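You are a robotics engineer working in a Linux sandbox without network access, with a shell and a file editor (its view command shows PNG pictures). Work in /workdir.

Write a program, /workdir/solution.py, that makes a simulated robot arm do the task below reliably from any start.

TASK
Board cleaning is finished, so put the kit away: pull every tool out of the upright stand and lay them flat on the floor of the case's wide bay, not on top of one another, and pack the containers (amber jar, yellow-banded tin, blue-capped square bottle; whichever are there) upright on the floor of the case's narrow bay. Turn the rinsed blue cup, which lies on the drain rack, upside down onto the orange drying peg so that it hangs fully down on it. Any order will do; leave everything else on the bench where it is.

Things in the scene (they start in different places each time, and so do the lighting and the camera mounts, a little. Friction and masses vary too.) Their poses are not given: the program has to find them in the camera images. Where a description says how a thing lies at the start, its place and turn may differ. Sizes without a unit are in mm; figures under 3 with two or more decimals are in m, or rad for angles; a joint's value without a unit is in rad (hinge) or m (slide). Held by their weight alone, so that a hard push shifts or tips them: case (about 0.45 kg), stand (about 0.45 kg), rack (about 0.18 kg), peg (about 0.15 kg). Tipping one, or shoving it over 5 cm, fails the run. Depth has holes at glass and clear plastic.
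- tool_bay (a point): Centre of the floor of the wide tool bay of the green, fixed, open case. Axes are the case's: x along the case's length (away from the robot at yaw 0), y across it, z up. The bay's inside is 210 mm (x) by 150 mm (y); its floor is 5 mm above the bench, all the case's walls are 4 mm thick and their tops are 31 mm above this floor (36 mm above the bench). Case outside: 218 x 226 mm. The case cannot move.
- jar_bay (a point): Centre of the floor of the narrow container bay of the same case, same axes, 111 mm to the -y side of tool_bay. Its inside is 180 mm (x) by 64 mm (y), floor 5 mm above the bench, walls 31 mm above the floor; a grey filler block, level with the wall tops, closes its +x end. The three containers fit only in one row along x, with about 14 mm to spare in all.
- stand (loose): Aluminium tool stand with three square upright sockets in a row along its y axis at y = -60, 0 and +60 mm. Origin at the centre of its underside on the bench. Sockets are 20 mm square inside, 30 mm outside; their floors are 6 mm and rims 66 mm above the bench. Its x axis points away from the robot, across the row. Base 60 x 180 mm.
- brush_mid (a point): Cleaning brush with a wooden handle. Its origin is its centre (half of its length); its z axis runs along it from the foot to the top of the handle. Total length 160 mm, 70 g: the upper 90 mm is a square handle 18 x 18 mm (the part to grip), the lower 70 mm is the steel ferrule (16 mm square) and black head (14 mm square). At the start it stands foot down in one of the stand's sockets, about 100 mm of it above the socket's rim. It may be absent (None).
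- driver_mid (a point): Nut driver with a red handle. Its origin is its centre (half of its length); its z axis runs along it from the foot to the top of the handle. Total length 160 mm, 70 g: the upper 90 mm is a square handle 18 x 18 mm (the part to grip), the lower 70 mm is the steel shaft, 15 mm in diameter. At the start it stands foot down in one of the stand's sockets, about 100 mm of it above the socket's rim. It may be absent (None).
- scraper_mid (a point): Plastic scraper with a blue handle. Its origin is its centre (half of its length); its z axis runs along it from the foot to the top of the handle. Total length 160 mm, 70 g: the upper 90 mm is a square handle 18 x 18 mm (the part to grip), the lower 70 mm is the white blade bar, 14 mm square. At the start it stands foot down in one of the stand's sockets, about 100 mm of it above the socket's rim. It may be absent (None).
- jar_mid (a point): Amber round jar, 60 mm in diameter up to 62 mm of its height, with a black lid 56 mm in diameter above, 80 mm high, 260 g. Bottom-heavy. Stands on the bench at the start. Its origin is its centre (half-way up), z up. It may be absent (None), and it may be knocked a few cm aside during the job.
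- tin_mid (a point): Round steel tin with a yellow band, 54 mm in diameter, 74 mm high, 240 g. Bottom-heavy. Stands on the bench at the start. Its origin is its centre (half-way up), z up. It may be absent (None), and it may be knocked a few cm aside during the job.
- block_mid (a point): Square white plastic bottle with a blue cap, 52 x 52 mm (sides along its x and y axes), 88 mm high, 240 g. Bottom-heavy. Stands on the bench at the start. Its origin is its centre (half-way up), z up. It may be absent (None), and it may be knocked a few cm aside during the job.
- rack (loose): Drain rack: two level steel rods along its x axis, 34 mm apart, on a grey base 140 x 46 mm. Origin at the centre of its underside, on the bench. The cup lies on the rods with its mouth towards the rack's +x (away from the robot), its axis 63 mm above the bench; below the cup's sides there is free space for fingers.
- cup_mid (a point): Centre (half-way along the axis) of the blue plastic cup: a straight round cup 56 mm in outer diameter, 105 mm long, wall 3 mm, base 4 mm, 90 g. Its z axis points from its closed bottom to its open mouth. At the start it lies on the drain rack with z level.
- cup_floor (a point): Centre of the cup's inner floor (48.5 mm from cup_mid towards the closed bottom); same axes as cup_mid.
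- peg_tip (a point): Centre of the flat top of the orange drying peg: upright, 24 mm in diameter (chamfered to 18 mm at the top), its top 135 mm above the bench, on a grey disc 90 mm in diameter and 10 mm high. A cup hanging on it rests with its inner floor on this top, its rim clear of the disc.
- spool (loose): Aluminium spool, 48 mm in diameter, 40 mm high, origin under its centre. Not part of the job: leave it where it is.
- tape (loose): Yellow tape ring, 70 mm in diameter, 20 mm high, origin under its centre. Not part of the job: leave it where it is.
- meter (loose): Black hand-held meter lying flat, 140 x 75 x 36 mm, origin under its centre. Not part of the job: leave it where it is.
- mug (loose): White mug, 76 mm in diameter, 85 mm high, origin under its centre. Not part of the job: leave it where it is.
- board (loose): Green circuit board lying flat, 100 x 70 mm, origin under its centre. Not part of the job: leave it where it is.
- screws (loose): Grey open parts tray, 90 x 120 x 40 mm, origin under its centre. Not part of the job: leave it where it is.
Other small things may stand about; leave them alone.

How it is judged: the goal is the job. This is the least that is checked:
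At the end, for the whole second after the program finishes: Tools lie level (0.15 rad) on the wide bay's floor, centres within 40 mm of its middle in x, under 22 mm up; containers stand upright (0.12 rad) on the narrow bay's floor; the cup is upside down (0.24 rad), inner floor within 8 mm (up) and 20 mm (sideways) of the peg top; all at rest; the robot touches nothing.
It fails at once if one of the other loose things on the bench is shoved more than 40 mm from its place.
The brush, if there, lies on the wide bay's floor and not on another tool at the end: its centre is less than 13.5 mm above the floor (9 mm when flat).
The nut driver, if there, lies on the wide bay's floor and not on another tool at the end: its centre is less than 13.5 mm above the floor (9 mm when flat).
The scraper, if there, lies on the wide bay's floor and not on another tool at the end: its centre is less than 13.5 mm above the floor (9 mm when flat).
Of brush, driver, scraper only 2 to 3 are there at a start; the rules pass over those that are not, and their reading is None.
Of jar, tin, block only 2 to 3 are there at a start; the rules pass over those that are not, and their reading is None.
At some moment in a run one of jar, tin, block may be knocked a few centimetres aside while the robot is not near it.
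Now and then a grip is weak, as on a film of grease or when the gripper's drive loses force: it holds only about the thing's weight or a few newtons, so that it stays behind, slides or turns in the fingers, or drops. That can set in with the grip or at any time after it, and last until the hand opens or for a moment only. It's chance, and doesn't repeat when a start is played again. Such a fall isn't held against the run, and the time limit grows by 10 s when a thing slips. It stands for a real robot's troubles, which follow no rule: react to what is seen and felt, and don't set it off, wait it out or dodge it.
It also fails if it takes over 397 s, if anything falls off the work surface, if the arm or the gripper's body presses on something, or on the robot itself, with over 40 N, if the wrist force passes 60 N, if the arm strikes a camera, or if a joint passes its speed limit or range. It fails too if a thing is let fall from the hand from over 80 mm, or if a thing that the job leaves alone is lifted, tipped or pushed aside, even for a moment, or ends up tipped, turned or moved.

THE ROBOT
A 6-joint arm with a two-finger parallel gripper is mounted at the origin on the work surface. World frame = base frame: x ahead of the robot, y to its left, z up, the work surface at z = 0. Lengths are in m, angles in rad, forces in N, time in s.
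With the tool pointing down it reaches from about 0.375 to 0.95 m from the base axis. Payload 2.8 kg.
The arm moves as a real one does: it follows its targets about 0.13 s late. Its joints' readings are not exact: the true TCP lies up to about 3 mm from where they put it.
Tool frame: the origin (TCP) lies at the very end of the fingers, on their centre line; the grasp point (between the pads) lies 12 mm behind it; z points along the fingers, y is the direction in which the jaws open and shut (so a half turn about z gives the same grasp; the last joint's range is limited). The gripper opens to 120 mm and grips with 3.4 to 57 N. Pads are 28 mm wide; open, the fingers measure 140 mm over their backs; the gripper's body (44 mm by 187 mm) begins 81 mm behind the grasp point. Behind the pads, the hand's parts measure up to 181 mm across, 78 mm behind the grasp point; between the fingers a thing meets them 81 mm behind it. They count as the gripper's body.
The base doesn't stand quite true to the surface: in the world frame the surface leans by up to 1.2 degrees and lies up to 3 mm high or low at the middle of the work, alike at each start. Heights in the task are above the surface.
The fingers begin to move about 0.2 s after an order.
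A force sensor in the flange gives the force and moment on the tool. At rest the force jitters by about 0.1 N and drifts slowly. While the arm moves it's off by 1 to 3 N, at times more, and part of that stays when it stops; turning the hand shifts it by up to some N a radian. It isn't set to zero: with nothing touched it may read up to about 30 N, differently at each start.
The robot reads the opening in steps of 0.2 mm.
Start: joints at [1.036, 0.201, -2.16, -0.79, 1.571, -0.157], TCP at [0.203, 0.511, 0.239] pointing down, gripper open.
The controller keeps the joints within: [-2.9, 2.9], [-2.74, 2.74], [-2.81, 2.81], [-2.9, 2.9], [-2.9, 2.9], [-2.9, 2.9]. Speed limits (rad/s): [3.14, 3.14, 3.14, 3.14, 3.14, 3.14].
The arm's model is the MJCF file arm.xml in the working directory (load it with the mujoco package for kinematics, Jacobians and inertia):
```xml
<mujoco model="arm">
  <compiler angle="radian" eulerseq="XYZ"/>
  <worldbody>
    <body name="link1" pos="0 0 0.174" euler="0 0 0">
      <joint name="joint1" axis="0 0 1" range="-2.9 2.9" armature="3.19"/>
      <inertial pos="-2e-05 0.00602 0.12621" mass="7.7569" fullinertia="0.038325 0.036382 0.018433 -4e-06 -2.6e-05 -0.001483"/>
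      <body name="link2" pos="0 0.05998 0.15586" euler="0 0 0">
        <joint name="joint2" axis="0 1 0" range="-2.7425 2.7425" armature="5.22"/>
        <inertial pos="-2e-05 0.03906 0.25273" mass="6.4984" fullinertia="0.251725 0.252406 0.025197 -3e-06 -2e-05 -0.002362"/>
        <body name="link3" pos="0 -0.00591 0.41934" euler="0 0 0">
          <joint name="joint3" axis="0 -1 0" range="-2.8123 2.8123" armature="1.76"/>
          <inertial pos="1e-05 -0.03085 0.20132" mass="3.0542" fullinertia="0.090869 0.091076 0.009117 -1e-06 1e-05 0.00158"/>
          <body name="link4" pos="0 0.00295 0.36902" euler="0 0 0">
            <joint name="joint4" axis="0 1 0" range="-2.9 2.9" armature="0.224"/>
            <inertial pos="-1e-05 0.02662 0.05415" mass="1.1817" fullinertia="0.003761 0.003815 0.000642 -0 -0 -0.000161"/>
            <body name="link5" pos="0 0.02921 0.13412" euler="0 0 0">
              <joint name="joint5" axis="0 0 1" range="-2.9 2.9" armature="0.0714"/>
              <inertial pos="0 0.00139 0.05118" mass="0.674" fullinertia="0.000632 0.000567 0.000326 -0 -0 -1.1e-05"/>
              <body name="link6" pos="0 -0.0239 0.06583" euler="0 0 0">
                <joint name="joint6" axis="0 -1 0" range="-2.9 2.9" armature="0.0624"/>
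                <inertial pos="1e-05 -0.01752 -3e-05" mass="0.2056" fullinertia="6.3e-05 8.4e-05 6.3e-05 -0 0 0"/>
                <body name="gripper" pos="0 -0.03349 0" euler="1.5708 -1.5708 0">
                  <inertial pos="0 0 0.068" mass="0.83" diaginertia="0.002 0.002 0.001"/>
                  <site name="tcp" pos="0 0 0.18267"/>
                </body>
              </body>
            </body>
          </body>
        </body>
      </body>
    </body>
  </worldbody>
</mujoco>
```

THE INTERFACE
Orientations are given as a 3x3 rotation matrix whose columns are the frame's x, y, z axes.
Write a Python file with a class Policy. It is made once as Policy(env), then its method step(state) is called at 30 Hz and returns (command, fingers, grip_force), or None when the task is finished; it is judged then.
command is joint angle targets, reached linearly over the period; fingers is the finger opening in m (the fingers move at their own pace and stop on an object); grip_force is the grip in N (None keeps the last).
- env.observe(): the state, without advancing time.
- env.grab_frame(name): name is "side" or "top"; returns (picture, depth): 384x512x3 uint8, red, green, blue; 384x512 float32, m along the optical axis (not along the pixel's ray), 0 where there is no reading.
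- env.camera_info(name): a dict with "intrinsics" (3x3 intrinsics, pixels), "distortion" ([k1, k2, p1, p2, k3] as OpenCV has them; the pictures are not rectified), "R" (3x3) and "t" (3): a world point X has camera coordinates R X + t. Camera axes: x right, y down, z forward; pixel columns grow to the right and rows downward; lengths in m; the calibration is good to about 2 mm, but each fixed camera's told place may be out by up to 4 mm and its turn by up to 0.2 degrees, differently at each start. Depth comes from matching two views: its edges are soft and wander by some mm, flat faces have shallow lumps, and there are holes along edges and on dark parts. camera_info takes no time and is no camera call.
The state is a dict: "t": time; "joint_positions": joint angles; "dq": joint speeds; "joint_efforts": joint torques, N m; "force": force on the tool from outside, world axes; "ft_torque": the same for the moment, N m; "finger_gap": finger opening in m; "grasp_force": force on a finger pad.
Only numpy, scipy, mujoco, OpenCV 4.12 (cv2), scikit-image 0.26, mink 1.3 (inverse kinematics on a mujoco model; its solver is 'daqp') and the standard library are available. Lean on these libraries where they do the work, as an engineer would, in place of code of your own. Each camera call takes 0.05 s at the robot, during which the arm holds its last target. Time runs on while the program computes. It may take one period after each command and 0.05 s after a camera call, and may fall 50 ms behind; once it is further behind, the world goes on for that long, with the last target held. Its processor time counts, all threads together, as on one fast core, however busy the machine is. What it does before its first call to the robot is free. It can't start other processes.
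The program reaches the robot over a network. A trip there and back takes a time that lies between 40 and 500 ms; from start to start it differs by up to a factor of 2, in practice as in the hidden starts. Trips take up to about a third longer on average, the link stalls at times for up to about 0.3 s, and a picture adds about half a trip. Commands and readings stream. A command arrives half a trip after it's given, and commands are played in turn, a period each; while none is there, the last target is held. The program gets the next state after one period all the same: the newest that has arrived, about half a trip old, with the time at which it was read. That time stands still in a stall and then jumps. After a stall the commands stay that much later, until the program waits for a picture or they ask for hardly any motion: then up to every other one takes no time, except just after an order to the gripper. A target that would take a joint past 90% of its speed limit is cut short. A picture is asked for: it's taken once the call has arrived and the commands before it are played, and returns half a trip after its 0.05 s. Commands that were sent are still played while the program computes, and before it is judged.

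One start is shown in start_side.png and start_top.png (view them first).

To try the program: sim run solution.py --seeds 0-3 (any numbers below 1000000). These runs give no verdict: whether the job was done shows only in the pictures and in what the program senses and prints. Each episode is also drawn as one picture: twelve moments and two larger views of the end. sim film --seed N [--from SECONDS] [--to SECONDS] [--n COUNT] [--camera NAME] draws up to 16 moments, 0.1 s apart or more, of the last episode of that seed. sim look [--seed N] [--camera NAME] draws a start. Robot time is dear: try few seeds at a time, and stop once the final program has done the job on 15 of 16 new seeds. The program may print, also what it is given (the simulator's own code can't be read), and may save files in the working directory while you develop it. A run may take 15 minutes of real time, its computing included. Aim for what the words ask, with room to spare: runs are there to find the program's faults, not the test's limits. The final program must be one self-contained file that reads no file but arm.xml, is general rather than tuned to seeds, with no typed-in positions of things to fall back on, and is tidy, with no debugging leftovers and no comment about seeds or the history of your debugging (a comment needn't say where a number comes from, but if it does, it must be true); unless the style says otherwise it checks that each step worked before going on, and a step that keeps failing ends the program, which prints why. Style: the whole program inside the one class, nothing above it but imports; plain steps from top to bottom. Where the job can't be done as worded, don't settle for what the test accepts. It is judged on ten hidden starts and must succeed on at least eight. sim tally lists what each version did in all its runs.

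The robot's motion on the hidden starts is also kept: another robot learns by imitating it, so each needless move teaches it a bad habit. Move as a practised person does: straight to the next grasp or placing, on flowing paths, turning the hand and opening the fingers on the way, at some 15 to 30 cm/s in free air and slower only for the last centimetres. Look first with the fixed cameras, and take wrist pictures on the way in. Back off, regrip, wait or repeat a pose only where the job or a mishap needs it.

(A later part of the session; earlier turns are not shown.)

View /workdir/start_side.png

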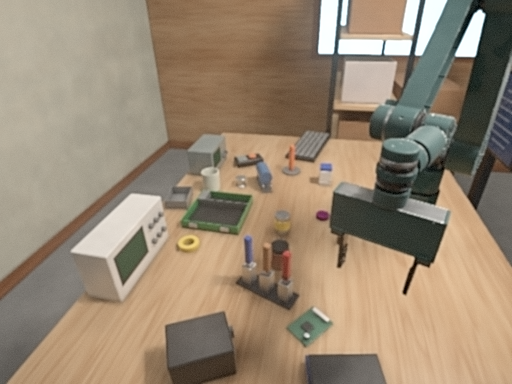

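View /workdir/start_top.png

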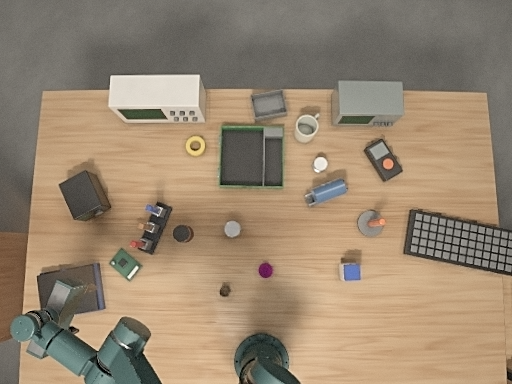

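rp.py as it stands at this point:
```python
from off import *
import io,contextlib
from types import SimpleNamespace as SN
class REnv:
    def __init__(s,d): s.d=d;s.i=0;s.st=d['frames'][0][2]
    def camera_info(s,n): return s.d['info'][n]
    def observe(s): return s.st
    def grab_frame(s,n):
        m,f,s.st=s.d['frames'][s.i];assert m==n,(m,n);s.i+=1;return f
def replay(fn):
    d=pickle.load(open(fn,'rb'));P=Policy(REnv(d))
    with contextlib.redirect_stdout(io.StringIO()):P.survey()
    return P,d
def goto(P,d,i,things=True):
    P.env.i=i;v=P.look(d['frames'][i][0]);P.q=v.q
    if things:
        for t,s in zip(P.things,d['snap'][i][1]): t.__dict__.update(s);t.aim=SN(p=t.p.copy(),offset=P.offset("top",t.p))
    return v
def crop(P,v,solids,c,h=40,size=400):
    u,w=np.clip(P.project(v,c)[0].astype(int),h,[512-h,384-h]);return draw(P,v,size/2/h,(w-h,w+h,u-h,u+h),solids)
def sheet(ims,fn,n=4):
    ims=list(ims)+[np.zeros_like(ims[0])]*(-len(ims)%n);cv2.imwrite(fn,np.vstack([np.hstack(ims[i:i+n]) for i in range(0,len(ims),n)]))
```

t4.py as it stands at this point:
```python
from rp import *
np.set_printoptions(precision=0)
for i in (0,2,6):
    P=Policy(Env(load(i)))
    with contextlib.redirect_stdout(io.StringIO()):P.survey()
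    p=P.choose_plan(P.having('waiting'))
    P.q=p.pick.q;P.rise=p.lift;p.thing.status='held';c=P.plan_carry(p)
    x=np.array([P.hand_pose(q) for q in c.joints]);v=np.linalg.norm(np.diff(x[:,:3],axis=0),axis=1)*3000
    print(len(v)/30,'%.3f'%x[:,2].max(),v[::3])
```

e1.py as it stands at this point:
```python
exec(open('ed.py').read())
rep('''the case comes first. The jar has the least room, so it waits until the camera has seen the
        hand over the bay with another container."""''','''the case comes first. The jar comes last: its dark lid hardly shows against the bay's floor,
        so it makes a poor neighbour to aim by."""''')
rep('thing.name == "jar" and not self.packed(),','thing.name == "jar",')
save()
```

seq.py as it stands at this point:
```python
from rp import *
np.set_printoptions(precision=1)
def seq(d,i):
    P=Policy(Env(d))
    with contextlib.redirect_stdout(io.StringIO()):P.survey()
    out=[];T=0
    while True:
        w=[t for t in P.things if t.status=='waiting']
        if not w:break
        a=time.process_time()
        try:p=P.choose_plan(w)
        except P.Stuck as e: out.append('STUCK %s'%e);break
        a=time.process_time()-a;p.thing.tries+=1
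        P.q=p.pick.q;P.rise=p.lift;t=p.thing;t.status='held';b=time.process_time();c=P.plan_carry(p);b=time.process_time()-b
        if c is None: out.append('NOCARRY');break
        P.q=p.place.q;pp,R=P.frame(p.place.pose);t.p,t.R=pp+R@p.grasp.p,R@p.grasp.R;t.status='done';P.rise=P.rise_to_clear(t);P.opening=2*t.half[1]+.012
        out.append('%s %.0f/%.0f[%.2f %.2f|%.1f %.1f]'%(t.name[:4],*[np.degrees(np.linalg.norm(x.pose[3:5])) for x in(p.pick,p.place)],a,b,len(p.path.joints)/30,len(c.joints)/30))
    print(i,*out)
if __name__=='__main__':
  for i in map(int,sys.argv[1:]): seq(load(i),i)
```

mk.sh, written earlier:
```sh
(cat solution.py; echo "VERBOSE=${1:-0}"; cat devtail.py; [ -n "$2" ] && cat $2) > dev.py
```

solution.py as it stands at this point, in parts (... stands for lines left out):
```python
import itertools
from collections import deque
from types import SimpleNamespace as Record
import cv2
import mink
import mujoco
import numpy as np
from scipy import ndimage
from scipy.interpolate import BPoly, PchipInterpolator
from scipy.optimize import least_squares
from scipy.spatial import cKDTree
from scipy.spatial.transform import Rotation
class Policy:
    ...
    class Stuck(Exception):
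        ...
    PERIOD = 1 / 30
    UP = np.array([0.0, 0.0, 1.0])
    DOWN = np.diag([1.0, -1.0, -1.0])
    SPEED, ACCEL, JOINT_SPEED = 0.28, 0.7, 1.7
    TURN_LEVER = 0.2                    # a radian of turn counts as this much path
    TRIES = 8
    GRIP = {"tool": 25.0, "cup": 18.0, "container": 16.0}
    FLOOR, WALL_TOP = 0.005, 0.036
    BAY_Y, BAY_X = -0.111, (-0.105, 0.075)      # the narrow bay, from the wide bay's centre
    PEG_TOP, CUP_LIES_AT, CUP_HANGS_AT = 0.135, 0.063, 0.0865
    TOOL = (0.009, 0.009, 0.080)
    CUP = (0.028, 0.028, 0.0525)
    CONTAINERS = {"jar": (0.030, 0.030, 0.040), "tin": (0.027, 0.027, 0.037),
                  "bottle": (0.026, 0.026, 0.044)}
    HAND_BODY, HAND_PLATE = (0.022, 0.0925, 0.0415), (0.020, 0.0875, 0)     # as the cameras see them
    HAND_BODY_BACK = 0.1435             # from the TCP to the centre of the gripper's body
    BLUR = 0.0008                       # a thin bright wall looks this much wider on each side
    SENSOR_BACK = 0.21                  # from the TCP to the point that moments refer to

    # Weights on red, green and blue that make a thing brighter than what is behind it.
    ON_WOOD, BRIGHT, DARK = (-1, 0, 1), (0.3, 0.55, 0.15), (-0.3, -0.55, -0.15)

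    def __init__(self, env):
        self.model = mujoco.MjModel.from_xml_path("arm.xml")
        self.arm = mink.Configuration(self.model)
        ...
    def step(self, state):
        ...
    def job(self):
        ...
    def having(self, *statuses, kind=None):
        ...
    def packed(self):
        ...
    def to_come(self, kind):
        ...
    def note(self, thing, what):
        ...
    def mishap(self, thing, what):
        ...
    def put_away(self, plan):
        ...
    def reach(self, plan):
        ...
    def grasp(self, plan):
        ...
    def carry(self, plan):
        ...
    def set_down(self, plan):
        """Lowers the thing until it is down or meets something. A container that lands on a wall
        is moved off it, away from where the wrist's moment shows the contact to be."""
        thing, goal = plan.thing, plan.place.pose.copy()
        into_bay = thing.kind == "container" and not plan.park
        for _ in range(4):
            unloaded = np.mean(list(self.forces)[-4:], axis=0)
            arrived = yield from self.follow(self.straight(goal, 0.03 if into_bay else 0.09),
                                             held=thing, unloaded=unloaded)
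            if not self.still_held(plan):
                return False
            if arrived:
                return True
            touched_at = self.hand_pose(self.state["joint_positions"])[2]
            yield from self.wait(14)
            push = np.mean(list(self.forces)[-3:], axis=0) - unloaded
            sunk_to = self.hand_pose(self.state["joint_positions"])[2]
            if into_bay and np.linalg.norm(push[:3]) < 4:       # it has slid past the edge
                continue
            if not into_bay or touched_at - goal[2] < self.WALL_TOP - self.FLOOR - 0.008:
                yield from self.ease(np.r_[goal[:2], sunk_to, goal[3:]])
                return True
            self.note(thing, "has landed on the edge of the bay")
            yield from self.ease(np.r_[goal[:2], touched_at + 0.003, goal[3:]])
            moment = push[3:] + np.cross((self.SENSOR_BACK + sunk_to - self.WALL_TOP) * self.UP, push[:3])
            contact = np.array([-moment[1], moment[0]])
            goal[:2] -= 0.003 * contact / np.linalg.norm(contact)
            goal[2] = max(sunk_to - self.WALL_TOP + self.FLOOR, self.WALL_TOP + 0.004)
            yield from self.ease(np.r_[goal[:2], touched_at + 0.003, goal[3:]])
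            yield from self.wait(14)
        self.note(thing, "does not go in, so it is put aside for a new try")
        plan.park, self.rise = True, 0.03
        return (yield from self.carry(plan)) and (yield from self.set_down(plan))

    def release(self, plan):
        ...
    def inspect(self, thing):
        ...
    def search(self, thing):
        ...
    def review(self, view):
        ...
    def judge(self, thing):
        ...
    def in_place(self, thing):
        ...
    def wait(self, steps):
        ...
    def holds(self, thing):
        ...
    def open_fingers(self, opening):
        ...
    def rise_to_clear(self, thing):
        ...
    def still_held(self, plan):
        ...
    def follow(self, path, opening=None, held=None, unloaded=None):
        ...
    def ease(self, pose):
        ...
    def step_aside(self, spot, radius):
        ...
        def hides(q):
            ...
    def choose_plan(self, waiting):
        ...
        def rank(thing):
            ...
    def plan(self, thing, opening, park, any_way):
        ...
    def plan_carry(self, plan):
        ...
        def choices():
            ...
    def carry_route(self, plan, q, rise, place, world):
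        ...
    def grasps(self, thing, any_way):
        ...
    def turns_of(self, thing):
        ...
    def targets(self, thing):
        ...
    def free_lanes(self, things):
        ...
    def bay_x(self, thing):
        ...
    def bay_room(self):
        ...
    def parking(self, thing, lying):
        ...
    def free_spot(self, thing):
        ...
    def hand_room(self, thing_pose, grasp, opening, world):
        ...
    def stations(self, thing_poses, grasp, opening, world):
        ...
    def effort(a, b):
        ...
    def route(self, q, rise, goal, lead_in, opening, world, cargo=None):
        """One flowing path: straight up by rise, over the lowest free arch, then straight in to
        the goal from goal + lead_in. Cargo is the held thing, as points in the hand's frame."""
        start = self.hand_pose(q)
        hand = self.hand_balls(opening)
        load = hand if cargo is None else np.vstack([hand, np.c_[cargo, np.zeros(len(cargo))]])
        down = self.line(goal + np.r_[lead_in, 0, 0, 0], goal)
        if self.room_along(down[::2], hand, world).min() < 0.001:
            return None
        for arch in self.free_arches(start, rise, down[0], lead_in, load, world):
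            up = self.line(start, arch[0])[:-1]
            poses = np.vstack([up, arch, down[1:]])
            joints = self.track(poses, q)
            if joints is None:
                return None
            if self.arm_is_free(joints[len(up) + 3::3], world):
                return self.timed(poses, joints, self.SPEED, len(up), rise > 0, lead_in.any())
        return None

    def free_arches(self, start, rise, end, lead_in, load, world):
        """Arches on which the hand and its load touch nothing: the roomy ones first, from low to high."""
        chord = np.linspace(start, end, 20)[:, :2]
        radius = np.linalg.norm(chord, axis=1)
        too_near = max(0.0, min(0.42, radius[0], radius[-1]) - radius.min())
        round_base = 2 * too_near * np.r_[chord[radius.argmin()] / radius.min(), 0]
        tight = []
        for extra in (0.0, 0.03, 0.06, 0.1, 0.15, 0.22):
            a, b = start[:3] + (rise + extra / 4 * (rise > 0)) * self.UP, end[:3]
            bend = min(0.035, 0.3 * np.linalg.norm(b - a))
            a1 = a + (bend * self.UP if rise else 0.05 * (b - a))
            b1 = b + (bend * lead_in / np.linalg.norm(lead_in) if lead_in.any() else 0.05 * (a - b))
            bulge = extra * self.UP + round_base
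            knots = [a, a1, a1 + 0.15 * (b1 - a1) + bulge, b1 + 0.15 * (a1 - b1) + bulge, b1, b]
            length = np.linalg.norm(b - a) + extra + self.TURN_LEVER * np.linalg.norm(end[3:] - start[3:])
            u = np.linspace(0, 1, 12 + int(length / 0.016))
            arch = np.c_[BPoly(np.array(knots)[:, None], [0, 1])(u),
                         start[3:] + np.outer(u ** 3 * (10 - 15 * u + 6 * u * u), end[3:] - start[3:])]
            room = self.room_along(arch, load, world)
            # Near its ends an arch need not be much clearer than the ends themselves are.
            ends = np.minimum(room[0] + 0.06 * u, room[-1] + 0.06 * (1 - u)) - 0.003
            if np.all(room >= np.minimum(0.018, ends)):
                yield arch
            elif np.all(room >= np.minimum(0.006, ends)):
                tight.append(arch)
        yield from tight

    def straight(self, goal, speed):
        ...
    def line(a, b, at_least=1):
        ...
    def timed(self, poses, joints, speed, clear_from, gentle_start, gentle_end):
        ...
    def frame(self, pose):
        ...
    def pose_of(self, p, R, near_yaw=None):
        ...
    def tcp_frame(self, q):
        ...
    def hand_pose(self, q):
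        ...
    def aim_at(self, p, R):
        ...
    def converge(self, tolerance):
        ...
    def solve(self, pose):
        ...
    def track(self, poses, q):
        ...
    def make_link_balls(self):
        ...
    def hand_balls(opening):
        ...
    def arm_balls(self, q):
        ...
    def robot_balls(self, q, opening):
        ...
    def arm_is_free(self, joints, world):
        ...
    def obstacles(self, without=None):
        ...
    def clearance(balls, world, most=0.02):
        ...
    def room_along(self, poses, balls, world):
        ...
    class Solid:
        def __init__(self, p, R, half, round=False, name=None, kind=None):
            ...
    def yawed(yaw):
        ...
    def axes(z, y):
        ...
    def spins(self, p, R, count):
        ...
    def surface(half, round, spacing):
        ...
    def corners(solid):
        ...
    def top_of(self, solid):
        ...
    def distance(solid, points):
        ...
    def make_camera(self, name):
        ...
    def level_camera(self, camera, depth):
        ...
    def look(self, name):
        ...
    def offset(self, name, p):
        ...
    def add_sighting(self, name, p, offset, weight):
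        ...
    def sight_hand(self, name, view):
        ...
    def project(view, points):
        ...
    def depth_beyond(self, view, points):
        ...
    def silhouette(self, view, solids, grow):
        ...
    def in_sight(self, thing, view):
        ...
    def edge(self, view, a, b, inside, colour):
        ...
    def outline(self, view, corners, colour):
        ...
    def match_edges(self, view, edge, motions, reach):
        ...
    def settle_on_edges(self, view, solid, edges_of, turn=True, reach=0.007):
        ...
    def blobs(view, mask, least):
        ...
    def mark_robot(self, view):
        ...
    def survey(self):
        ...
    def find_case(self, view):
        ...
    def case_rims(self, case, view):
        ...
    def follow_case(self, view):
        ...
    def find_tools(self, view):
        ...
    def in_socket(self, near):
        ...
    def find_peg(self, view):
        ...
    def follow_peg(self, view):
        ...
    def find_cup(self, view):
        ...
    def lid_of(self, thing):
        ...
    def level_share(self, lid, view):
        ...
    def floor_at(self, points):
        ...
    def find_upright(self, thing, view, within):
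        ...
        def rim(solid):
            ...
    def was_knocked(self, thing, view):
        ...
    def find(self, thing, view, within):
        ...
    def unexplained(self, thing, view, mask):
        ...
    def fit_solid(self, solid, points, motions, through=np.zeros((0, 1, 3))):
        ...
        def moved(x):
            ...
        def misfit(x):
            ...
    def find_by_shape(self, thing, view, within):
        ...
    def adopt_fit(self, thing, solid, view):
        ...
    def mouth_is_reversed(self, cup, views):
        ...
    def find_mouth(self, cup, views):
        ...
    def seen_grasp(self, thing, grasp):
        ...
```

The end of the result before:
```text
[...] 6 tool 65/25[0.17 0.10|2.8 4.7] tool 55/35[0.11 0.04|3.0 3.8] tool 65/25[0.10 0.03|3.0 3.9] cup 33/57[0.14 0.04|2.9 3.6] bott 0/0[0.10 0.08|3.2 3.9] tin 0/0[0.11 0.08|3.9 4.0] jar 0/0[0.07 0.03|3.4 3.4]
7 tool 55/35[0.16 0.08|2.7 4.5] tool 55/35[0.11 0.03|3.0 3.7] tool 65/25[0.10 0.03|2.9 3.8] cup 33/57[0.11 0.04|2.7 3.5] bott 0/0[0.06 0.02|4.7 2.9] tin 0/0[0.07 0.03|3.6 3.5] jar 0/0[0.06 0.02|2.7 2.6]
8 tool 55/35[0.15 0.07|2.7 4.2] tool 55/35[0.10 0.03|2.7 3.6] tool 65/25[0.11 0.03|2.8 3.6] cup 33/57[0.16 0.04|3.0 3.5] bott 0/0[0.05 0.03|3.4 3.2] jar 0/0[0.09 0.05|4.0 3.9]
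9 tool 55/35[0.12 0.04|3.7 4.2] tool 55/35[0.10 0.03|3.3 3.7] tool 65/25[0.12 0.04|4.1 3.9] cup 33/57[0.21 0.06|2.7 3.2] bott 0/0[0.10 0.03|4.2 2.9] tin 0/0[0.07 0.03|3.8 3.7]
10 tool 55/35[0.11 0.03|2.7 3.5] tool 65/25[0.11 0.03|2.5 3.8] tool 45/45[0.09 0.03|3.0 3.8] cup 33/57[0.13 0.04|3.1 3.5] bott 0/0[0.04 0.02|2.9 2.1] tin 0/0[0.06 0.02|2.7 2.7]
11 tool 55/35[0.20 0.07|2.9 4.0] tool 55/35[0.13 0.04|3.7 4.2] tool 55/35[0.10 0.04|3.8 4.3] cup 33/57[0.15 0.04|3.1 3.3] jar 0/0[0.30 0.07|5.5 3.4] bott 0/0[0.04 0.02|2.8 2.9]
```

```bash
cd /workdir && export OMP_NUM_THREADS=1 && cp keep.py solution.py && cat > t4.py <<'E'
from rp import *
np.set_printoptions(precision=3)
P=Policy(Env(load(11)))
with contextlib.redirect_stdout(io.StringIO()):P.survey()
for k in range(4):
    p=P.choose_plan(P.having('waiting'));t=p.thing;t.tries+=1
    P.q=p.place.q;pp,R=P.frame(p.place.pose);t.p,t.R=pp+R@p.grasp.p,R@p.grasp.R;t.status='done';P.rise=P.rise_to_clear(t);P.opening=2*t.half[1]+.012
b=[t for t in P.things if t.name=='bottle'][0];print(b.p,P.peg.p,P.hand_pose(P.q),P.rise)
w=P.obstacles()
for g in P.grasps(b,False):
    for op in(.084,.066):
        print([round(P.hand_room(x,g,op,w),3) for x in P.turns_of(b)],[(s.pose,s.q) for s in P.stations(P.turns_of(b),g,op,w)])
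        print(P.plan(b,op,False,False) is not None)
cv2.imwrite('pics/a.png',draw(P,P.look('top'),3,(60,340,60,450)))
E
python t4.py
```

View /workdir/pics/a.png

```text
[0.421 0.246 0.044] [ 0.398 -0.41   0.068] [ 0.408 -0.41   0.087  0.    -0.995 -3.142] 0.07303566719824871
[np.float64(0.016), np.float64(0.016), np.float64(0.016), np.float64(0.016)] [(array([ 0.421,  0.246,  0.052, -0.   , -0.   , -1.567]), array([ 0.348,  0.634, -2.401, -1.448,  1.577,  1.914])), (array([ 0.421,  0.246,  0.052,  0.   , -0.   ,  0.004]), array([ 0.348,  0.634, -2.401, -1.448,  1.577,  0.344])), (array([0.421, 0.246, 0.052, 0.   , 0.   , 1.575]), array([ 0.348,  0.634, -2.401, -1.448,  1.577, -1.227])), (array([ 0.421,  0.246,  0.052, -0.   ,  0.   ,  3.146]), array([ 0.348,  0.634, -2.401, -1.448,  1.577, -2.798]))]
False
[np.float64(0.007), np.float64(0.007), np.float64(0.007), np.float64(0.007)] [(array([ 0.421,  0.246,  0.052, -0.   , -0.   , -1.567]), array([ 0.348,  0.634, -2.401, -1.448,  1.577,  1.914])), (array([ 0.421,  0.246,  0.052,  0.   , -0.   ,  0.004]), array([ 0.348,  0.634, -2.401, -1.448,  1.577,  0.344])), (array([0.421, 0.246, 0.052, 0.   , 0.   , 1.575]), array([ 0.348,  0.634, -2.401, -1.448,  1.577, -1.227])), (array([ 0.421,  0.246,  0.052, -0.   ,  0.   ,  3.146]), array([ 0.348,  0.634, -2.401, -1.448,  1.577, -2.798]))]
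False
```

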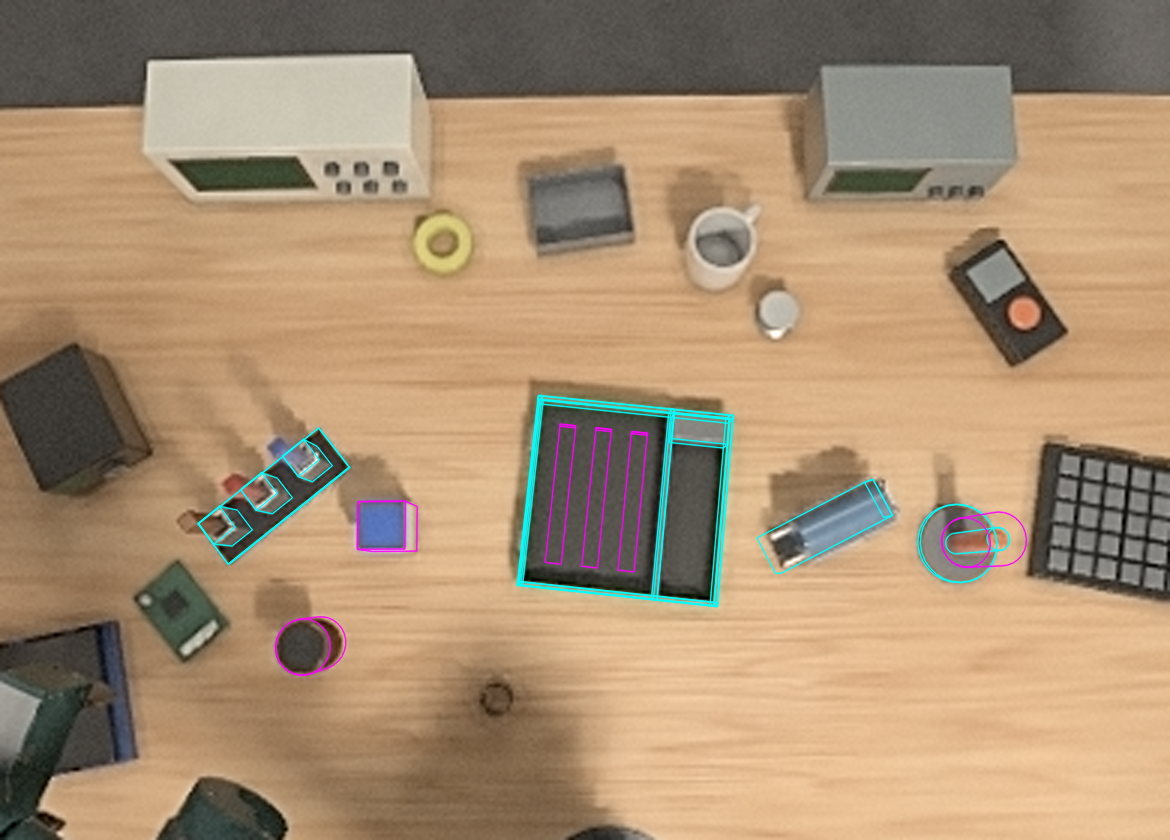

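```bash
cd /workdir && export OMP_NUM_THREADS=1 && cat >> t4.py <<'E'
print('q',P.q)
ot,oa=P.track,P.arm_is_free
def tr(poses,q):
    r=ot(poses,q)
    if r is None: print('track fail',P.arm.q,poses[-1])
    return r
def af(j,w):
    r=oa(j,w)
    if not r and len(j)>1:
        k=[i for i in range(len(j)) if not oa(j[i:i+1],w)];print('arm',k,len(j),j[k[0]])
    return r
P.track,P.arm_is_free=tr,af
P.plan(b,.084,False,False)
E
python t4.py | tail -n +6
```

```text
q [-1.278  1.155 -2.3   -2.289  2.487  2.066]
track fail [-0.824  0.786 -2.777 -2.44   2.007  1.272] [ 0.421  0.246  0.107  0.    -0.     0.004]
track fail [-0.81   0.786 -2.781 -2.444  1.997  1.845] [ 0.421  0.246  0.107 -0.    -0.    -1.567]
track fail [-0.817  0.786 -2.779 -2.442  2.003  0.69 ] [0.421 0.246 0.107 0.    0.    1.575]
track fail [-0.835  0.786 -2.773 -2.436  2.016  0.155] [ 0.421  0.246  0.107 -0.     0.     3.146]
```

```bash
cd /workdir && export OMP_NUM_THREADS=1 && cat > e1.py <<'E'
exec(open('ed.py').read())
between('        for arch in self.free_arches(start','    def free_arches','''        for wide in (0.0, 0.15):
            for arch in self.free_arches(start, rise, down[0], lead_in, load, world, wide):
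                up = self.line(start, arch[0])[:-1]
                poses = np.vstack([up, arch, down[1:]])
                joints = self.track(poses, q)
                if joints is None:
                    break
                if self.arm_is_free(joints[len(up) + 3::3], world):
                    return self.timed(poses, joints, self.SPEED, len(up), rise > 0, lead_in.any())
        return None

''')
between('    def free_arches','        tight = []','''    def free_arches(self, start, rise, end, lead_in, load, world, wide):
        """Arches on which the hand and its load touch nothing: the roomy ones first, from low to
        high. They swing out as far as the wrist needs to pass the base, and by wide on top."""
        p, R = self.frame(np.linspace(start, end, 20))
        wrist = (p - self.WRIST_BACK * R[:, :, 2])[:, :2]
        radius = np.linalg.norm(wrist, axis=1)
        too_near = max(0.0, min(0.42, radius[0], radius[-1]) - radius.min())
        round_base = (2 * too_near + wide) * np.r_[wrist[radius.argmin()] / radius.min(), 0]
''')
rep('''    SENSOR_BACK = 0.21                  # from the TCP to the point that moments refer to
''','''    WRIST_BACK = 0.21                   # from the TCP to the wrist, which moments refer to
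''')
rep('SENSOR_BACK','WRIST_BACK')
save()
E
python e1.py; python seq.py 11; cat > mix.py <<'E'
from rp import *
import copy
np.set_printoptions(precision=3)
def get(i):
    P=Policy(Env(load(i)))
    with contextlib.redirect_stdout(io.StringIO()):P.survey()
    return P
Ps=[get(i) for i in range(12)]
def groups(P):
    return dict(case=P.case_parts,stand=P.fixtures[7:11]+[t for t in P.things if t.kind=='tool'],peg=[P.disc,P.peg],cup=[P.fixtures[-1],P.things[-1]],**{t.name:[t] for t in P.things if t.kind=='container'})
G=[copy.deepcopy((groups(P),P.case,P.clutter,P.q)) for P in Ps]
rng=np.random.default_rng(int(sys.argv[1]));n=0;bad=0
while n<int(sys.argv[2]):
    k=rng.integers(12);P=Ps[k];g={};case=copy.deepcopy(G[k][1]);g['case']=copy.deepcopy(G[k][0]['case'])
    pts=lambda L:np.vstack([P.surface(s.half,s.round,.012)@s.R.T+s.p for s in L])
    ok=True
    for name in('stand','peg','cup','jar','tin','bottle'):
        for tr in range(30):
            src=G[rng.integers(12)][0]
            if name not in src:continue
            L=copy.deepcopy(src[name]);c=L[0].p*[1,1,0];T=P.yawed(rng.uniform(-.1,.1));dv=np.r_[rng.uniform(-1,1,2)*(.05 if L[0].kind else .015),0]
            for s in L:s.p,s.R=c+dv+T@(s.p-c),T@s.R
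            a=pts(L)
            from scipy.spatial import cKDTree
            if cKDTree(np.vstack([pts(x) for x in g.values()])[:,:2]).query(a[:,:2])[0].min()>(.03 if L[0].kind else .05) and G[k][2].query(a)[0].min()>(.025 if L[0].kind else .04): g[name]=L;break
        else: ok=False;break
    if not ok:continue
    n+=1;al=sum(g.values(),[]);P.case=case;P.case_parts=g['case'];P.disc,P.peg=g['peg'];P.fixtures=[s for s in al if not s.kind];P.things=[s for s in al if s.kind];P.q=G[k][3];P.rise=0;P.opening=.12
    out=[];flag=False
    while P.having('waiting'):
        a=time.process_time()
        try:p=P.choose_plan(P.having('waiting'))
        except P.Stuck as e: out.append('STUCK %s %s'%(e,[t.p for t in P.having('waiting')]));flag=True;break
        a=time.process_time()-a;t=p.thing;t.tries+=1;p0=t.p
        P.q=p.pick.q;P.rise=p.lift;t.status='held';c=P.plan_carry(p)
        if c is None: out.append('NOCARRY');flag=True;break
        P.q=p.place.q;pp,R=P.frame(p.place.pose);t.p,t.R=pp+R@p.grasp.p,R@p.grasp.R;t.status='waiting' if p.park else 'done';P.rise=P.rise_to_clear(t);P.opening=2*t.half[1]+.012
        out.append(t.name[:4]+(' PARK%s'%p0)*bool(p.park)+(' slow%.1f'%a)*(a>.7));flag|=bool(p.park) or a>.7
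        if t.tries>5:break
    kinds=[o[:3] for o in out]
    if flag or kinds[-1]!='jar' or 'too' in kinds[kinds.index('cup'):] or set(kinds[:kinds.index('cup')])!={'too'}: bad+=1;print(n,k,*out,'peg',P.peg.p)
print(n,bad)
E
nproc; for s in 1 2 3 4; do python mix.py $s 40 > mix$s.txt 2>&1 & done; wait; cat mix?.txt
```

```text
11 tool 55/35[0.12 0.05|2.9 3.9] tool 55/35[0.11 0.04|3.6 4.1] tool 55/35[0.11 0.04|3.8 4.3] cup 33/57[0.16 0.04|3.0 3.3] bott 0/0[0.06 0.02|5.2 2.9] jar 0/0[0.08 0.03|3.4 3.4]
1
40 0
40 0
24 0 tool tool tool cup bott jar slow0.9 tin PARK[0.327 0.164 0.037] slow1.0 tin peg [ 0.515 -0.374  0.068]
40 1
40 0
```

```bash
cd /workdir && export OMP_NUM_THREADS=1 && sed -i "s/^PDROP=.*/PDROP={'tool':.35,'cup':.7,'container':.4}/" f1.py && sh mk.sh 0 f1.py; sim run dev.py --seeds 24-27
```

```text
seed 24: ran (101.02 s, 2.59 s of it while the program computed)
  peaks (forces smoothed over 0.04 s; joint_speed as a share of its limit): {'wrist_N': 10.48, 'joint_speed': 0.54}
  printed:
    Found: tool 1, tool 2, tool 3, jar, bottle, cup
     17.7 INJECT drop tool 1 0.57
    18.8 s, tool 1: has slipped out of the fingers
     20.8    find 7 tool 1 lost True d [-30.  -63.5 -95.5] p [585.  -10.7  25.7] axis [-85.2  46.1  24.9]
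     20.8 PLAN tool 1 0.06s tilt 14/0 [-0.2  0.7 -2.  -0.9  1.6  0.3] [-0.1  0.9 -1.9 -1.2  1.6 -0.1] 
     37.3    find 13 jar waiting True d [ 14.2 -42.8   0. ] p [449.4 278.1  40. ] axis [  0.   0. 100.]
     58.7    find 20 cup placed True d [-1.2 -1.8 -3.6] p [ 486.2 -421.5   83.9] axis [ -0.7  -3.5 -99.9]
     64.1    find 22 bottle placed True d [ 2.9  2.6 -0. ] p [667.8 -85.5  49. ] axis [  0.   0. 100.]
     65.8 INJECT drop jar 0.45
    66.9 s, jar: has slipped out of the fingers
     68.8    find 23 jar lost True d [ -52.2   37.9 -152. ] p [484.1  34.9  30. ] axis [-97.5 -22.3   0. ]
     69.3    find 24 jar lost True d [ 0.4 -1.9  0. ] p [484.4  33.   30. ] axis [-99.3 -11.8   0. ]
     69.3 PLAN jar 0.36s tilt 0/0 [-0.1  0.8 -2.4 -1.6  1.6 -0.2] [ 0.   0.8 -2.4 -1.6  1.6  0.8] PARK
     78.6    find 27 jar lost True d [-2.3  4.3  0.3] p [457.8 104.2  31.2] axis [-72.2  66.3 -19.9]
     78.6 PLAN jar 0.12s tilt 41/60 [ 0.3  1.3 -2.4 -2.5  1.   0.9] [-0.4  0.7 -2.4 -0.9  2.5  0.9] PARK
     89.1    find 30 jar lost True d [-1.9  1.1 -1. ] p [458.1 101.1  40. ] axis [  0.   0. 100.]
     89.1 PLAN jar 0.10s tilt 0/0 [ 0.   0.6 -2.5 -1.5  1.6 -0. ] [-0.3  0.7 -2.1 -1.2  1.6 -0.3] 
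     99.4    find 33 jar placed True d [ 3.7  0.3 -0. ] p [600.8 -87.8  45. ] axis [  0.   0. 100.]
    Everything is put away.
     99.4 END [('tool 1', 'done'), ('tool 2', 'done'), ('tool 3', 'done'), ('jar', 'done'), ('bottle', 'done'), ('cup', 'done')]
    /workdir/data/r18701_25487.pkl
seed 25: stopped at 256.57 s: the program stopped with an error, or used up its computing time (256.57 s, 4.61 s of it while the program computed)
  peaks (forces smoothed over 0.04 s; joint_speed as a share of its limit): {'wrist_N': 37.17, 'joint_speed': 0.54}
  printed:
    Traceback (most recent call last):
      File "/workdir/dev.py", line 1422, in step
        pickle.dump(dict(log=s.log,frames=s.rec.frames,snap=sn,info={n:s.rec.camera_info(n) for n in('top','side')}),open(fn,'wb'))
        ~~~~~~~~~~~^^^^^^^^^^^^^^^^^^^^^^^^^^^^^^^^^^^^^^^^^^^^^^^^^^^^^^^^^^^^^^^^^^^^^^^^^^^^^^^^^^^^^^^^^^^^^^^^^^^^^^^^^^^^^^^^
    OSError: [Errno 27] File too large
    Found: tool 1, tool 2, tool 3, jar, bottle, cup
     15.3    find 6 tool 3 placed True d [11.7  1.1 -0.5] p [520.6 -51.4  14. ] axis [-100.    -0.2    0. ]
     20.0    inhand 7 [  2.8   0.  -28.6] [ 5.6  0.  99.8]
    20.0 s, tool 1: has shifted in the fingers
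     20.3 INJECT drop tool 1 0.29
    21.4 s, tool 1: has slipped out of the fingers
     23.4    find 8 tool 1 lost True d [ -7.3  -0.1 -56.7] p [499.4 -95.7  14. ] axis [ 99.2 -13.    0. ]
     29.2 INJECT drop tool 2 0.38
    30.3 s, tool 2: has slipped out of the fingers
     32.1    find 10 tool 2 lost True d [ -31.5   87.9 -168.1] p [425.4 219.8   9. ] axis [-94.4  32.9   0. ]
     32.1 PLAN tool 2 0.18s tilt 0/0 [ 0.3  0.8 -2.4 -1.6  1.6  0.6] [-0.4  0.8 -2.3 -1.5  1.6 -0.4] 
     46.7 INJECT drop cup 0.66
    48.0 s, cup: has slipped out of the fingers
     49.9    find 15 cup lost True d [   8.8   -4.5 -139.4] p [ 608.8 -326.9   82.5] axis [ -7.5   5.  -99.6]
     66.5    find 21 bottle placed True d [ 2.5 -3.4 -0. ] p [ 528.8 -209.1   49. ] axis [  0.   0. 100.]
     68.2 INJECT drop jar 0.66
    69.9 s, jar: has slipped out of the fingers
    71.9 s, case: has been shifted
     71.9    find 22 bottle done True d [ -0.4 -28.2   0. ] p [ 534.9 -221.3   49. ] axis [  0.   0. 100.]
    71.9 s, bottle: is not well placed
     71.9    find 22 jar lost True d [ -8.2  -7.7 -40.6] p [ 449.  -214.5   46.9] axis [-6.  70.3 70.9]
     71.9 PLAN bottle 0.04s tilt 0/0 [-0.5  0.7 -2.1 -1.2  1.6 -0.6] [-0.5  0.7 -2.2 -1.3  1.6 -0.6] 
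    77.6 s, bottle: has landed on the edge of the bay
    80.3 s, bottle: has landed on the edge of the bay
    83.0 s, bottle: has landed on the edge of the bay
    85.6 s, bottle: has landed on the edge of the bay
    87.1 s, bottle: does not go in, so it is put aside for a new try
     91.2    find 24 tool 1 placed True d [12.  13.9  0. ] p [503.4 -68.5  14. ] axis [99.8  7.  -0. ]
     91.2    find 24 tool 2 placed True d [-19.5  17.3   0. ] p [ 485.3 -110.7   14. ] axis [-99.9   4.6  -0. ]
     91.2    find 24 tool 3 placed True d [-69.5   3.1   2.7] p [439.5 -39.   16.7] axis [-90.5 -40.2  13.8]
    91.2 s, tool 3: is not well placed
     93.4    find 25 bottle lost True d [-5.7  5.5 -1. ] p [ 353.9 -375.    44. ] axis [  0.   0. 100.]
     93.4 PLAN jar 0.18s tilt 7/60 [-0.6  0.7 -2.4 -1.7  1.5  0.6] [-0.4  0.7 -2.4 -0.9  2.5  0.9] PARK
    103.6    find 28 jar lost True d [-2.7 25.  -1. ] p [455.4 124.8  40. ] axis [  0.   0. 100.]
    103.6 PLAN bottle 0.15s tilt 0/0 [-1.   0.6 -2.3 -1.4  1.6  0.6] [-0.5  0.7 -2.2 -1.3  1.6 -0.6] 
    107.0 s, tool 1: is not well placed
    107.0 s, tool 2: is not well placed
    111.6 s, bottle: has landed on the edge of the bay
    114.2 s, bottle: has landed on the edge of the bay
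    116.9 s, bottle: has landed on the edge of the bay
    119.7 s, bottle: has landed on the edge of the bay
    121.2 s, bottle: does not go in, so it is put aside for a new try
    127.2    find 31 bottle lost True d [-2.8  5.6 -1. ] p [ 356.8 -374.6   44. ] axis [  0.   0. 100.]
    127.2 PLAN tool 2 0.18s tilt 0/0 [-0.4  0.8 -2.2 -1.4  1.6 -0.3] [-0.4  0.8 -2.2 -1.4  1.6 -0.4] 
    131.0 s, tool 2: the fingers met something
    133.4 s, case: has been shifted
    133.4    find 32 tool 2 lost True d [0. 0. 0.] p [ 487.9 -113.    14. ] axis [-100.     0.3   -0. ]
    133.4 PLAN tool 2 0.21s tilt 0/0 [-0.4  0.8 -2.3 -1.5  1.6 -0.4] [-0.4  0.8 -2.3 -1.5  1.6 -0.5] 
    140.0 PLAN tool 1 0.08s tilt 0/0 [-0.3  0.8 -2.3 -1.5  1.6 -0.3] [-0.3  0.8 -2.3 -1.5  1.6 -0.4] 
    145.9 PLAN bottle 0.24s tilt 0/0 [-1.   0.6 -2.3 -1.4  1.6 -1. ] [-0.5  0.7 -2.2 -1.3  1.6 -0.6] 
    149.4 s, case: has been shifted
    153.5 s, bottle: has landed on the edge of the bay
    156.1 s, bottle: has landed on the edge of the bay
    158.8 s, bottle: has landed on the edge of the bay
    161.5 s, bottle: has landed on the edge of the bay
    163.0 s, bottle: does not go in, so it is put aside for a new try
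    168.9    find 41 bottle lost True d [-2.3  7.  -1. ] p [ 357.2 -373.2   44. ] axis [  0.   0. 100.]
    168.9 PLAN bottle 0.12s tilt 0/0 [-1.   0.6 -2.3 -1.4  1.6 -1. ] [-0.5  0.7 -2.2 -1.3  1.6 -0.6] 
    175.2 s, bottle: has landed on the edge of the bay
    177.9 s, bottle: has landed on the edge of the bay
    180.6 s, bottle: has landed on the edge of the bay
    183.2 s, bottle: has landed on the edge of the bay
    184.6 s, bottle: does not go in, so it is put aside for a new try
    190.7    find 44 bottle lost True d [-3.   6.5 -1. ] p [ 356.6 -373.7   44. ] axis [  0.   0. 100.]
    190.7 PLAN bottle 0.13s tilt 0/0 [-1.   0.6 -2.3 -1.4  1.6 -1. ] [-0.5  0.7 -2.2 -1.3  1.6 -0.6] 
    196.9 s, bottle: has landed on the edge of the bay
    199.6 s, bottle: has landed on the edge of the bay
    202.3 s, bottle: has landed on the edge of the bay
    205.1 s, bottle: has landed on the edge of the bay
    206.5 s, bottle: does not go in, so it is put aside for a new try
    212.5    find 47 bottle lost True d [-3.4  7.1 -1. ] p [ 356.1 -373.2   44. ] axis [  0.   0. 100.]
    212.5 PLAN bottle 0.12s tilt 0/0 [-1.   0.6 -2.3 -1.4  1.6 -1. ] [-0.5  0.7 -2.2 -1.3  1.6 -0.6] 
    218.9 s, bottle: has landed on the edge of the bay
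    221.6 s, bottle: has landed on the edge of the bay
    224.3 s, bottle: has landed on the edge of the bay
    226.9 s, bottle: has landed on the edge of the bay
    228.4 s, bottle: does not go in, so it is put aside for a new try
    234.4    find 50 bottle lost True d [-3.5  6.9 -1. ] p [ 356.  -373.4   44. ] axis [  0.   0. 100.]
    234.4 PLAN bottle 0.13s tilt 0/0 [-1.   0.6 -2.3 -1.4  1.6 -1. ] [-0.5  0.7 -2.2 -1.3  1.6 -0.6] 
    240.7 s, bottle: has landed on the edge of the bay
    243.5 s, bottle: has landed on the edge of the bay
    246.1 s, bottle: has landed on the edge of the bay
    248.7 s, bottle: has landed on the edge of the bay
    250.2 s, bottle: does not go in, so it is put aside for a new try
    256.4    find 53 bottle lost True d [-3.   6.7 -1. ] p [ 356.5 -373.6   44. ] axis [  0.   0. 100.]
    256.4 PLAN bottle 0.14s tilt 0/0 [-1.   0.6 -2.3 -1.4  1.6 -1. ] [-0.5  0.7 -2.2 -1.3  1.6 -0.6] 
    Stopped: the bottle is not in its place after 8 tries
    256.4 END [('tool 1', 'done'), ('tool 2', 'done'), ('tool 3', 'waiting'), ('jar', 'waiting'), ('bottle', 'waiting'), ('cup', 'done')]
    /workdir/data/r18971_25488.pkl
seed 26: ran (114.65 s, 3.34 s of it while the program computed)
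  peaks (forces smoothed over 0.04 s; joint_speed as a share of its limit): {'wrist_N': 13.76, 'joint_speed': 0.55}
  printed:
    Found: tool 1, tool 2, jar, tin, bottle, cup
     27.2 INJECT drop cup 0.39
    28.4 s, cup: has slipped out of the fingers
     31.1    find 10 cup lost True d [ -82.3   88.8 -173.2] p [ 459.9 -240.6   28. ] axis [97.4 22.5 -0. ]
     31.6    find 11 cup lost True d [0.6 1.8 0. ] p [ 460.4 -238.7   28. ] axis [97.9 20.6  0. ]
     39.3 INJECT drop bottle 0.61
    40.5 s, bottle: has slipped out of the fingers
     42.9    find 15 bottle lost True d [-15.2  16.6 -65.2] p [677.5 -82.1  53.8] axis [-4.  68.5 72.7]
     42.9 PLAN bottle 0.14s tilt 43/0 [ 0.   0.9 -1.8 -1.2  0.8 -0.1] [-0.4  0.6 -2.4 -1.5  1.6 -0.4] PARK
     52.9    find 18 bottle lost True d [ 1.8  0.8 -1. ] p [ 461.8 -119.1   44. ] axis [  0.   0. 100.]
     52.9 PLAN cup 0.24s tilt 33/57 [-0.9  1.1 -2.4 -2.3  2.1 -1. ] [-0.5  0.9 -1.9 -1.2  0.6 -1.6] 
     62.0    find 22 jar waiting True d [-54.6 -32.4   0. ] p [388.7 123.5  40. ] axis [  0.   0. 100.]
     62.0 PLAN bottle 0.06s tilt 0/0 [-0.4  0.6 -2.4 -1.5  1.6 -0.4] [-0.3  0.8 -1.8 -1.   1.6 -0.3] 
     66.0    find 23 cup placed True d [ 0.3 -3.1 -3. ] p [ 505.7 -413.1   84.6] axis [  1.7  -7.5 -99.7]
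     77.2    find 26 bottle placed True d [-0.9  0.5 -0. ] p [696.1 -94.3  49. ] axis [  0.   0. 100.]
     80.1 INJECT drop tin 0.72
    81.3 s, tin: has slipped out of the fingers
     83.6    find 27 tin lost True d [-11.5 -14.3 -44.9] p [ 618.  -110.9   47.6] axis [  4.9 -63.   77.5]
     83.6 PLAN tin 0.10s tilt 39/0 [-0.5  0.8 -1.8 -0.5  2.1 -1.2] [-0.6  0.7 -2.3 -1.4  1.6 -1.4] PARK
     93.0    find 30 tin lost True d [-2.3  2.2 -1. ] p [ 477.6 -237.9   37. ] axis [  0.   0. 100.]
     93.0 PLAN tin 0.10s tilt 0/0 [-0.6  0.7 -2.3 -1.4  1.6 -1.2] [-0.3  0.8 -1.9 -1.1  1.6 -0.3] 
    105.2    find 34 tin placed True d [ 4.5 -4.4 -0. ] p [ 645.6 -101.7   42. ] axis [  0.   0. 100.]
    113.1    find 36 jar placed True d [-4.7 -2.   0. ] p [580.  -97.4  45. ] axis [  0.   0. 100.]
    Everything is put away.
    113.1 END [('tool 1', 'done'), ('tool 2', 'done'), ('jar', 'done'), ('tin', 'done'), ('bottle', 'done'), ('cup', 'done')]
    /workdir/data/r18715_25489.pkl
seed 27: ran (120.7 s, 3.67 s of it while the program computed)
  peaks (forces smoothed over 0.04 s; joint_speed as a share of its limit): {'wrist_N': 25.78, 'joint_speed': 0.54}
  printed:
    Found: tool 1, tool 2, tool 3, jar, tin, bottle, cup
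     36.2 INJECT drop cup 0.30
    37.4 s, cup: has slipped out of the fingers
     39.9    find 13 cup lost True d [ -48.5   38.3 -153.1] p [ 499.  -207.9   28. ] axis [100.   -1.4   0. ]
     40.4    find 14 cup lost True d [-0.2  1.4  0. ] p [ 498.9 -206.4   28. ] axis [100.    1.9  -0. ]
     40.8 PLAN cup 0.13s tilt 33/57 [-0.7  1.2 -2.4 -2.5  1.9 -0.7] [-0.4  1.2 -2.1 -2.3  0.7 -2.3] 
     55.3    find 21 cup placed True d [ 0.6 -1.8 -2.7] p [ 484.5 -321.    84.8] axis [   2.9    1.  -100. ]
     65.5    find 24 bottle placed True d [ 4.3 -5.  -0. ] p [555.2  23.1  49. ] axis [  0.   0. 100.]
     66.9 INJECT drop tin 0.45
    68.0 s, tin: has slipped out of the fingers
     70.0    find 25 tin lost True d [ 13.4  83.7 -88.2] p [480.7 131.5  32. ] axis [99.8 -6.8  0. ]
     70.6    find 26 tin lost True d [-0.7  0.5  0. ] p [480.1 132.   32. ] axis [99.6 -8.4  0. ]
     70.6 PLAN tin 0.17s tilt 0/0 [ 0.1  0.7 -2.4 -1.5  1.6  0.2] [-0.6  0.7 -2.5 -1.6  1.6 -0.6] PARK
     78.0    find 28 tool 2 placed True d [ 1.9 19.3  0. ] p [515.6 159.3  14. ] axis [-99.2  12.8   0. ]
     80.3    find 29 tin lost True d [ 4.2 -6.1 -1. ] p [ 444.  -186.2   27. ] axis [-100.     0.8    0. ]
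     80.8    find 30 tin lost True d [ 1.6 -0.5  0. ] p [ 445.5 -186.7   27. ] axis [-100.     0.1    0. ]
     80.8 PLAN tin 0.07s tilt 30/60 [-0.8  1.3 -2.5 -2.6  1.9 -0.7] [-0.1  1.3 -2.3 -2.3  0.5 -1.9] PARK
     90.5    find 33 tin lost True d [ 4.3 -4.4 -1. ] p [ 444.1 -184.5   37. ] axis [  0.   0. 100.]
     90.5 PLAN tin 0.09s tilt 0/0 [-0.6  0.7 -2.4 -1.5  1.6 -0.5] [-0.1  0.6 -2.4 -1.5  1.6 -0.1] 
    104.0    find 37 tin placed True d [-0.1 -0.3  0. ] p [499.3  29.9  42. ] axis [  0.   0. 100.]
    108.3 s, jar: has landed on the edge of the bay
    110.9 s, jar: has landed on the edge of the bay
    119.1 s, case: has been shifted
    119.1    find 40 jar lost True d [-0.7 -3.8 10.1] p [438.5  29.7  45. ] axis [  0.   0. 100.]
    Everything is put away.
    119.1 END [('tool 1', 'done'), ('tool 2', 'done'), ('tool 3', 'done'), ('jar', 'done'), ('tin', 'done'), ('bottle', 'done'), ('cup', 'done')]
    /workdir/data/r18720_25490.pkl
seed 24 drawn, picture: /workdir/pics/film_46_24.png
seed 25 drawn, picture: /workdir/pics/film_46_25.png
seed 26 drawn, picture: /workdir/pics/film_46_26.png
seed 27 drawn, picture: /workdir/pics/film_46_27.png
4 run
```

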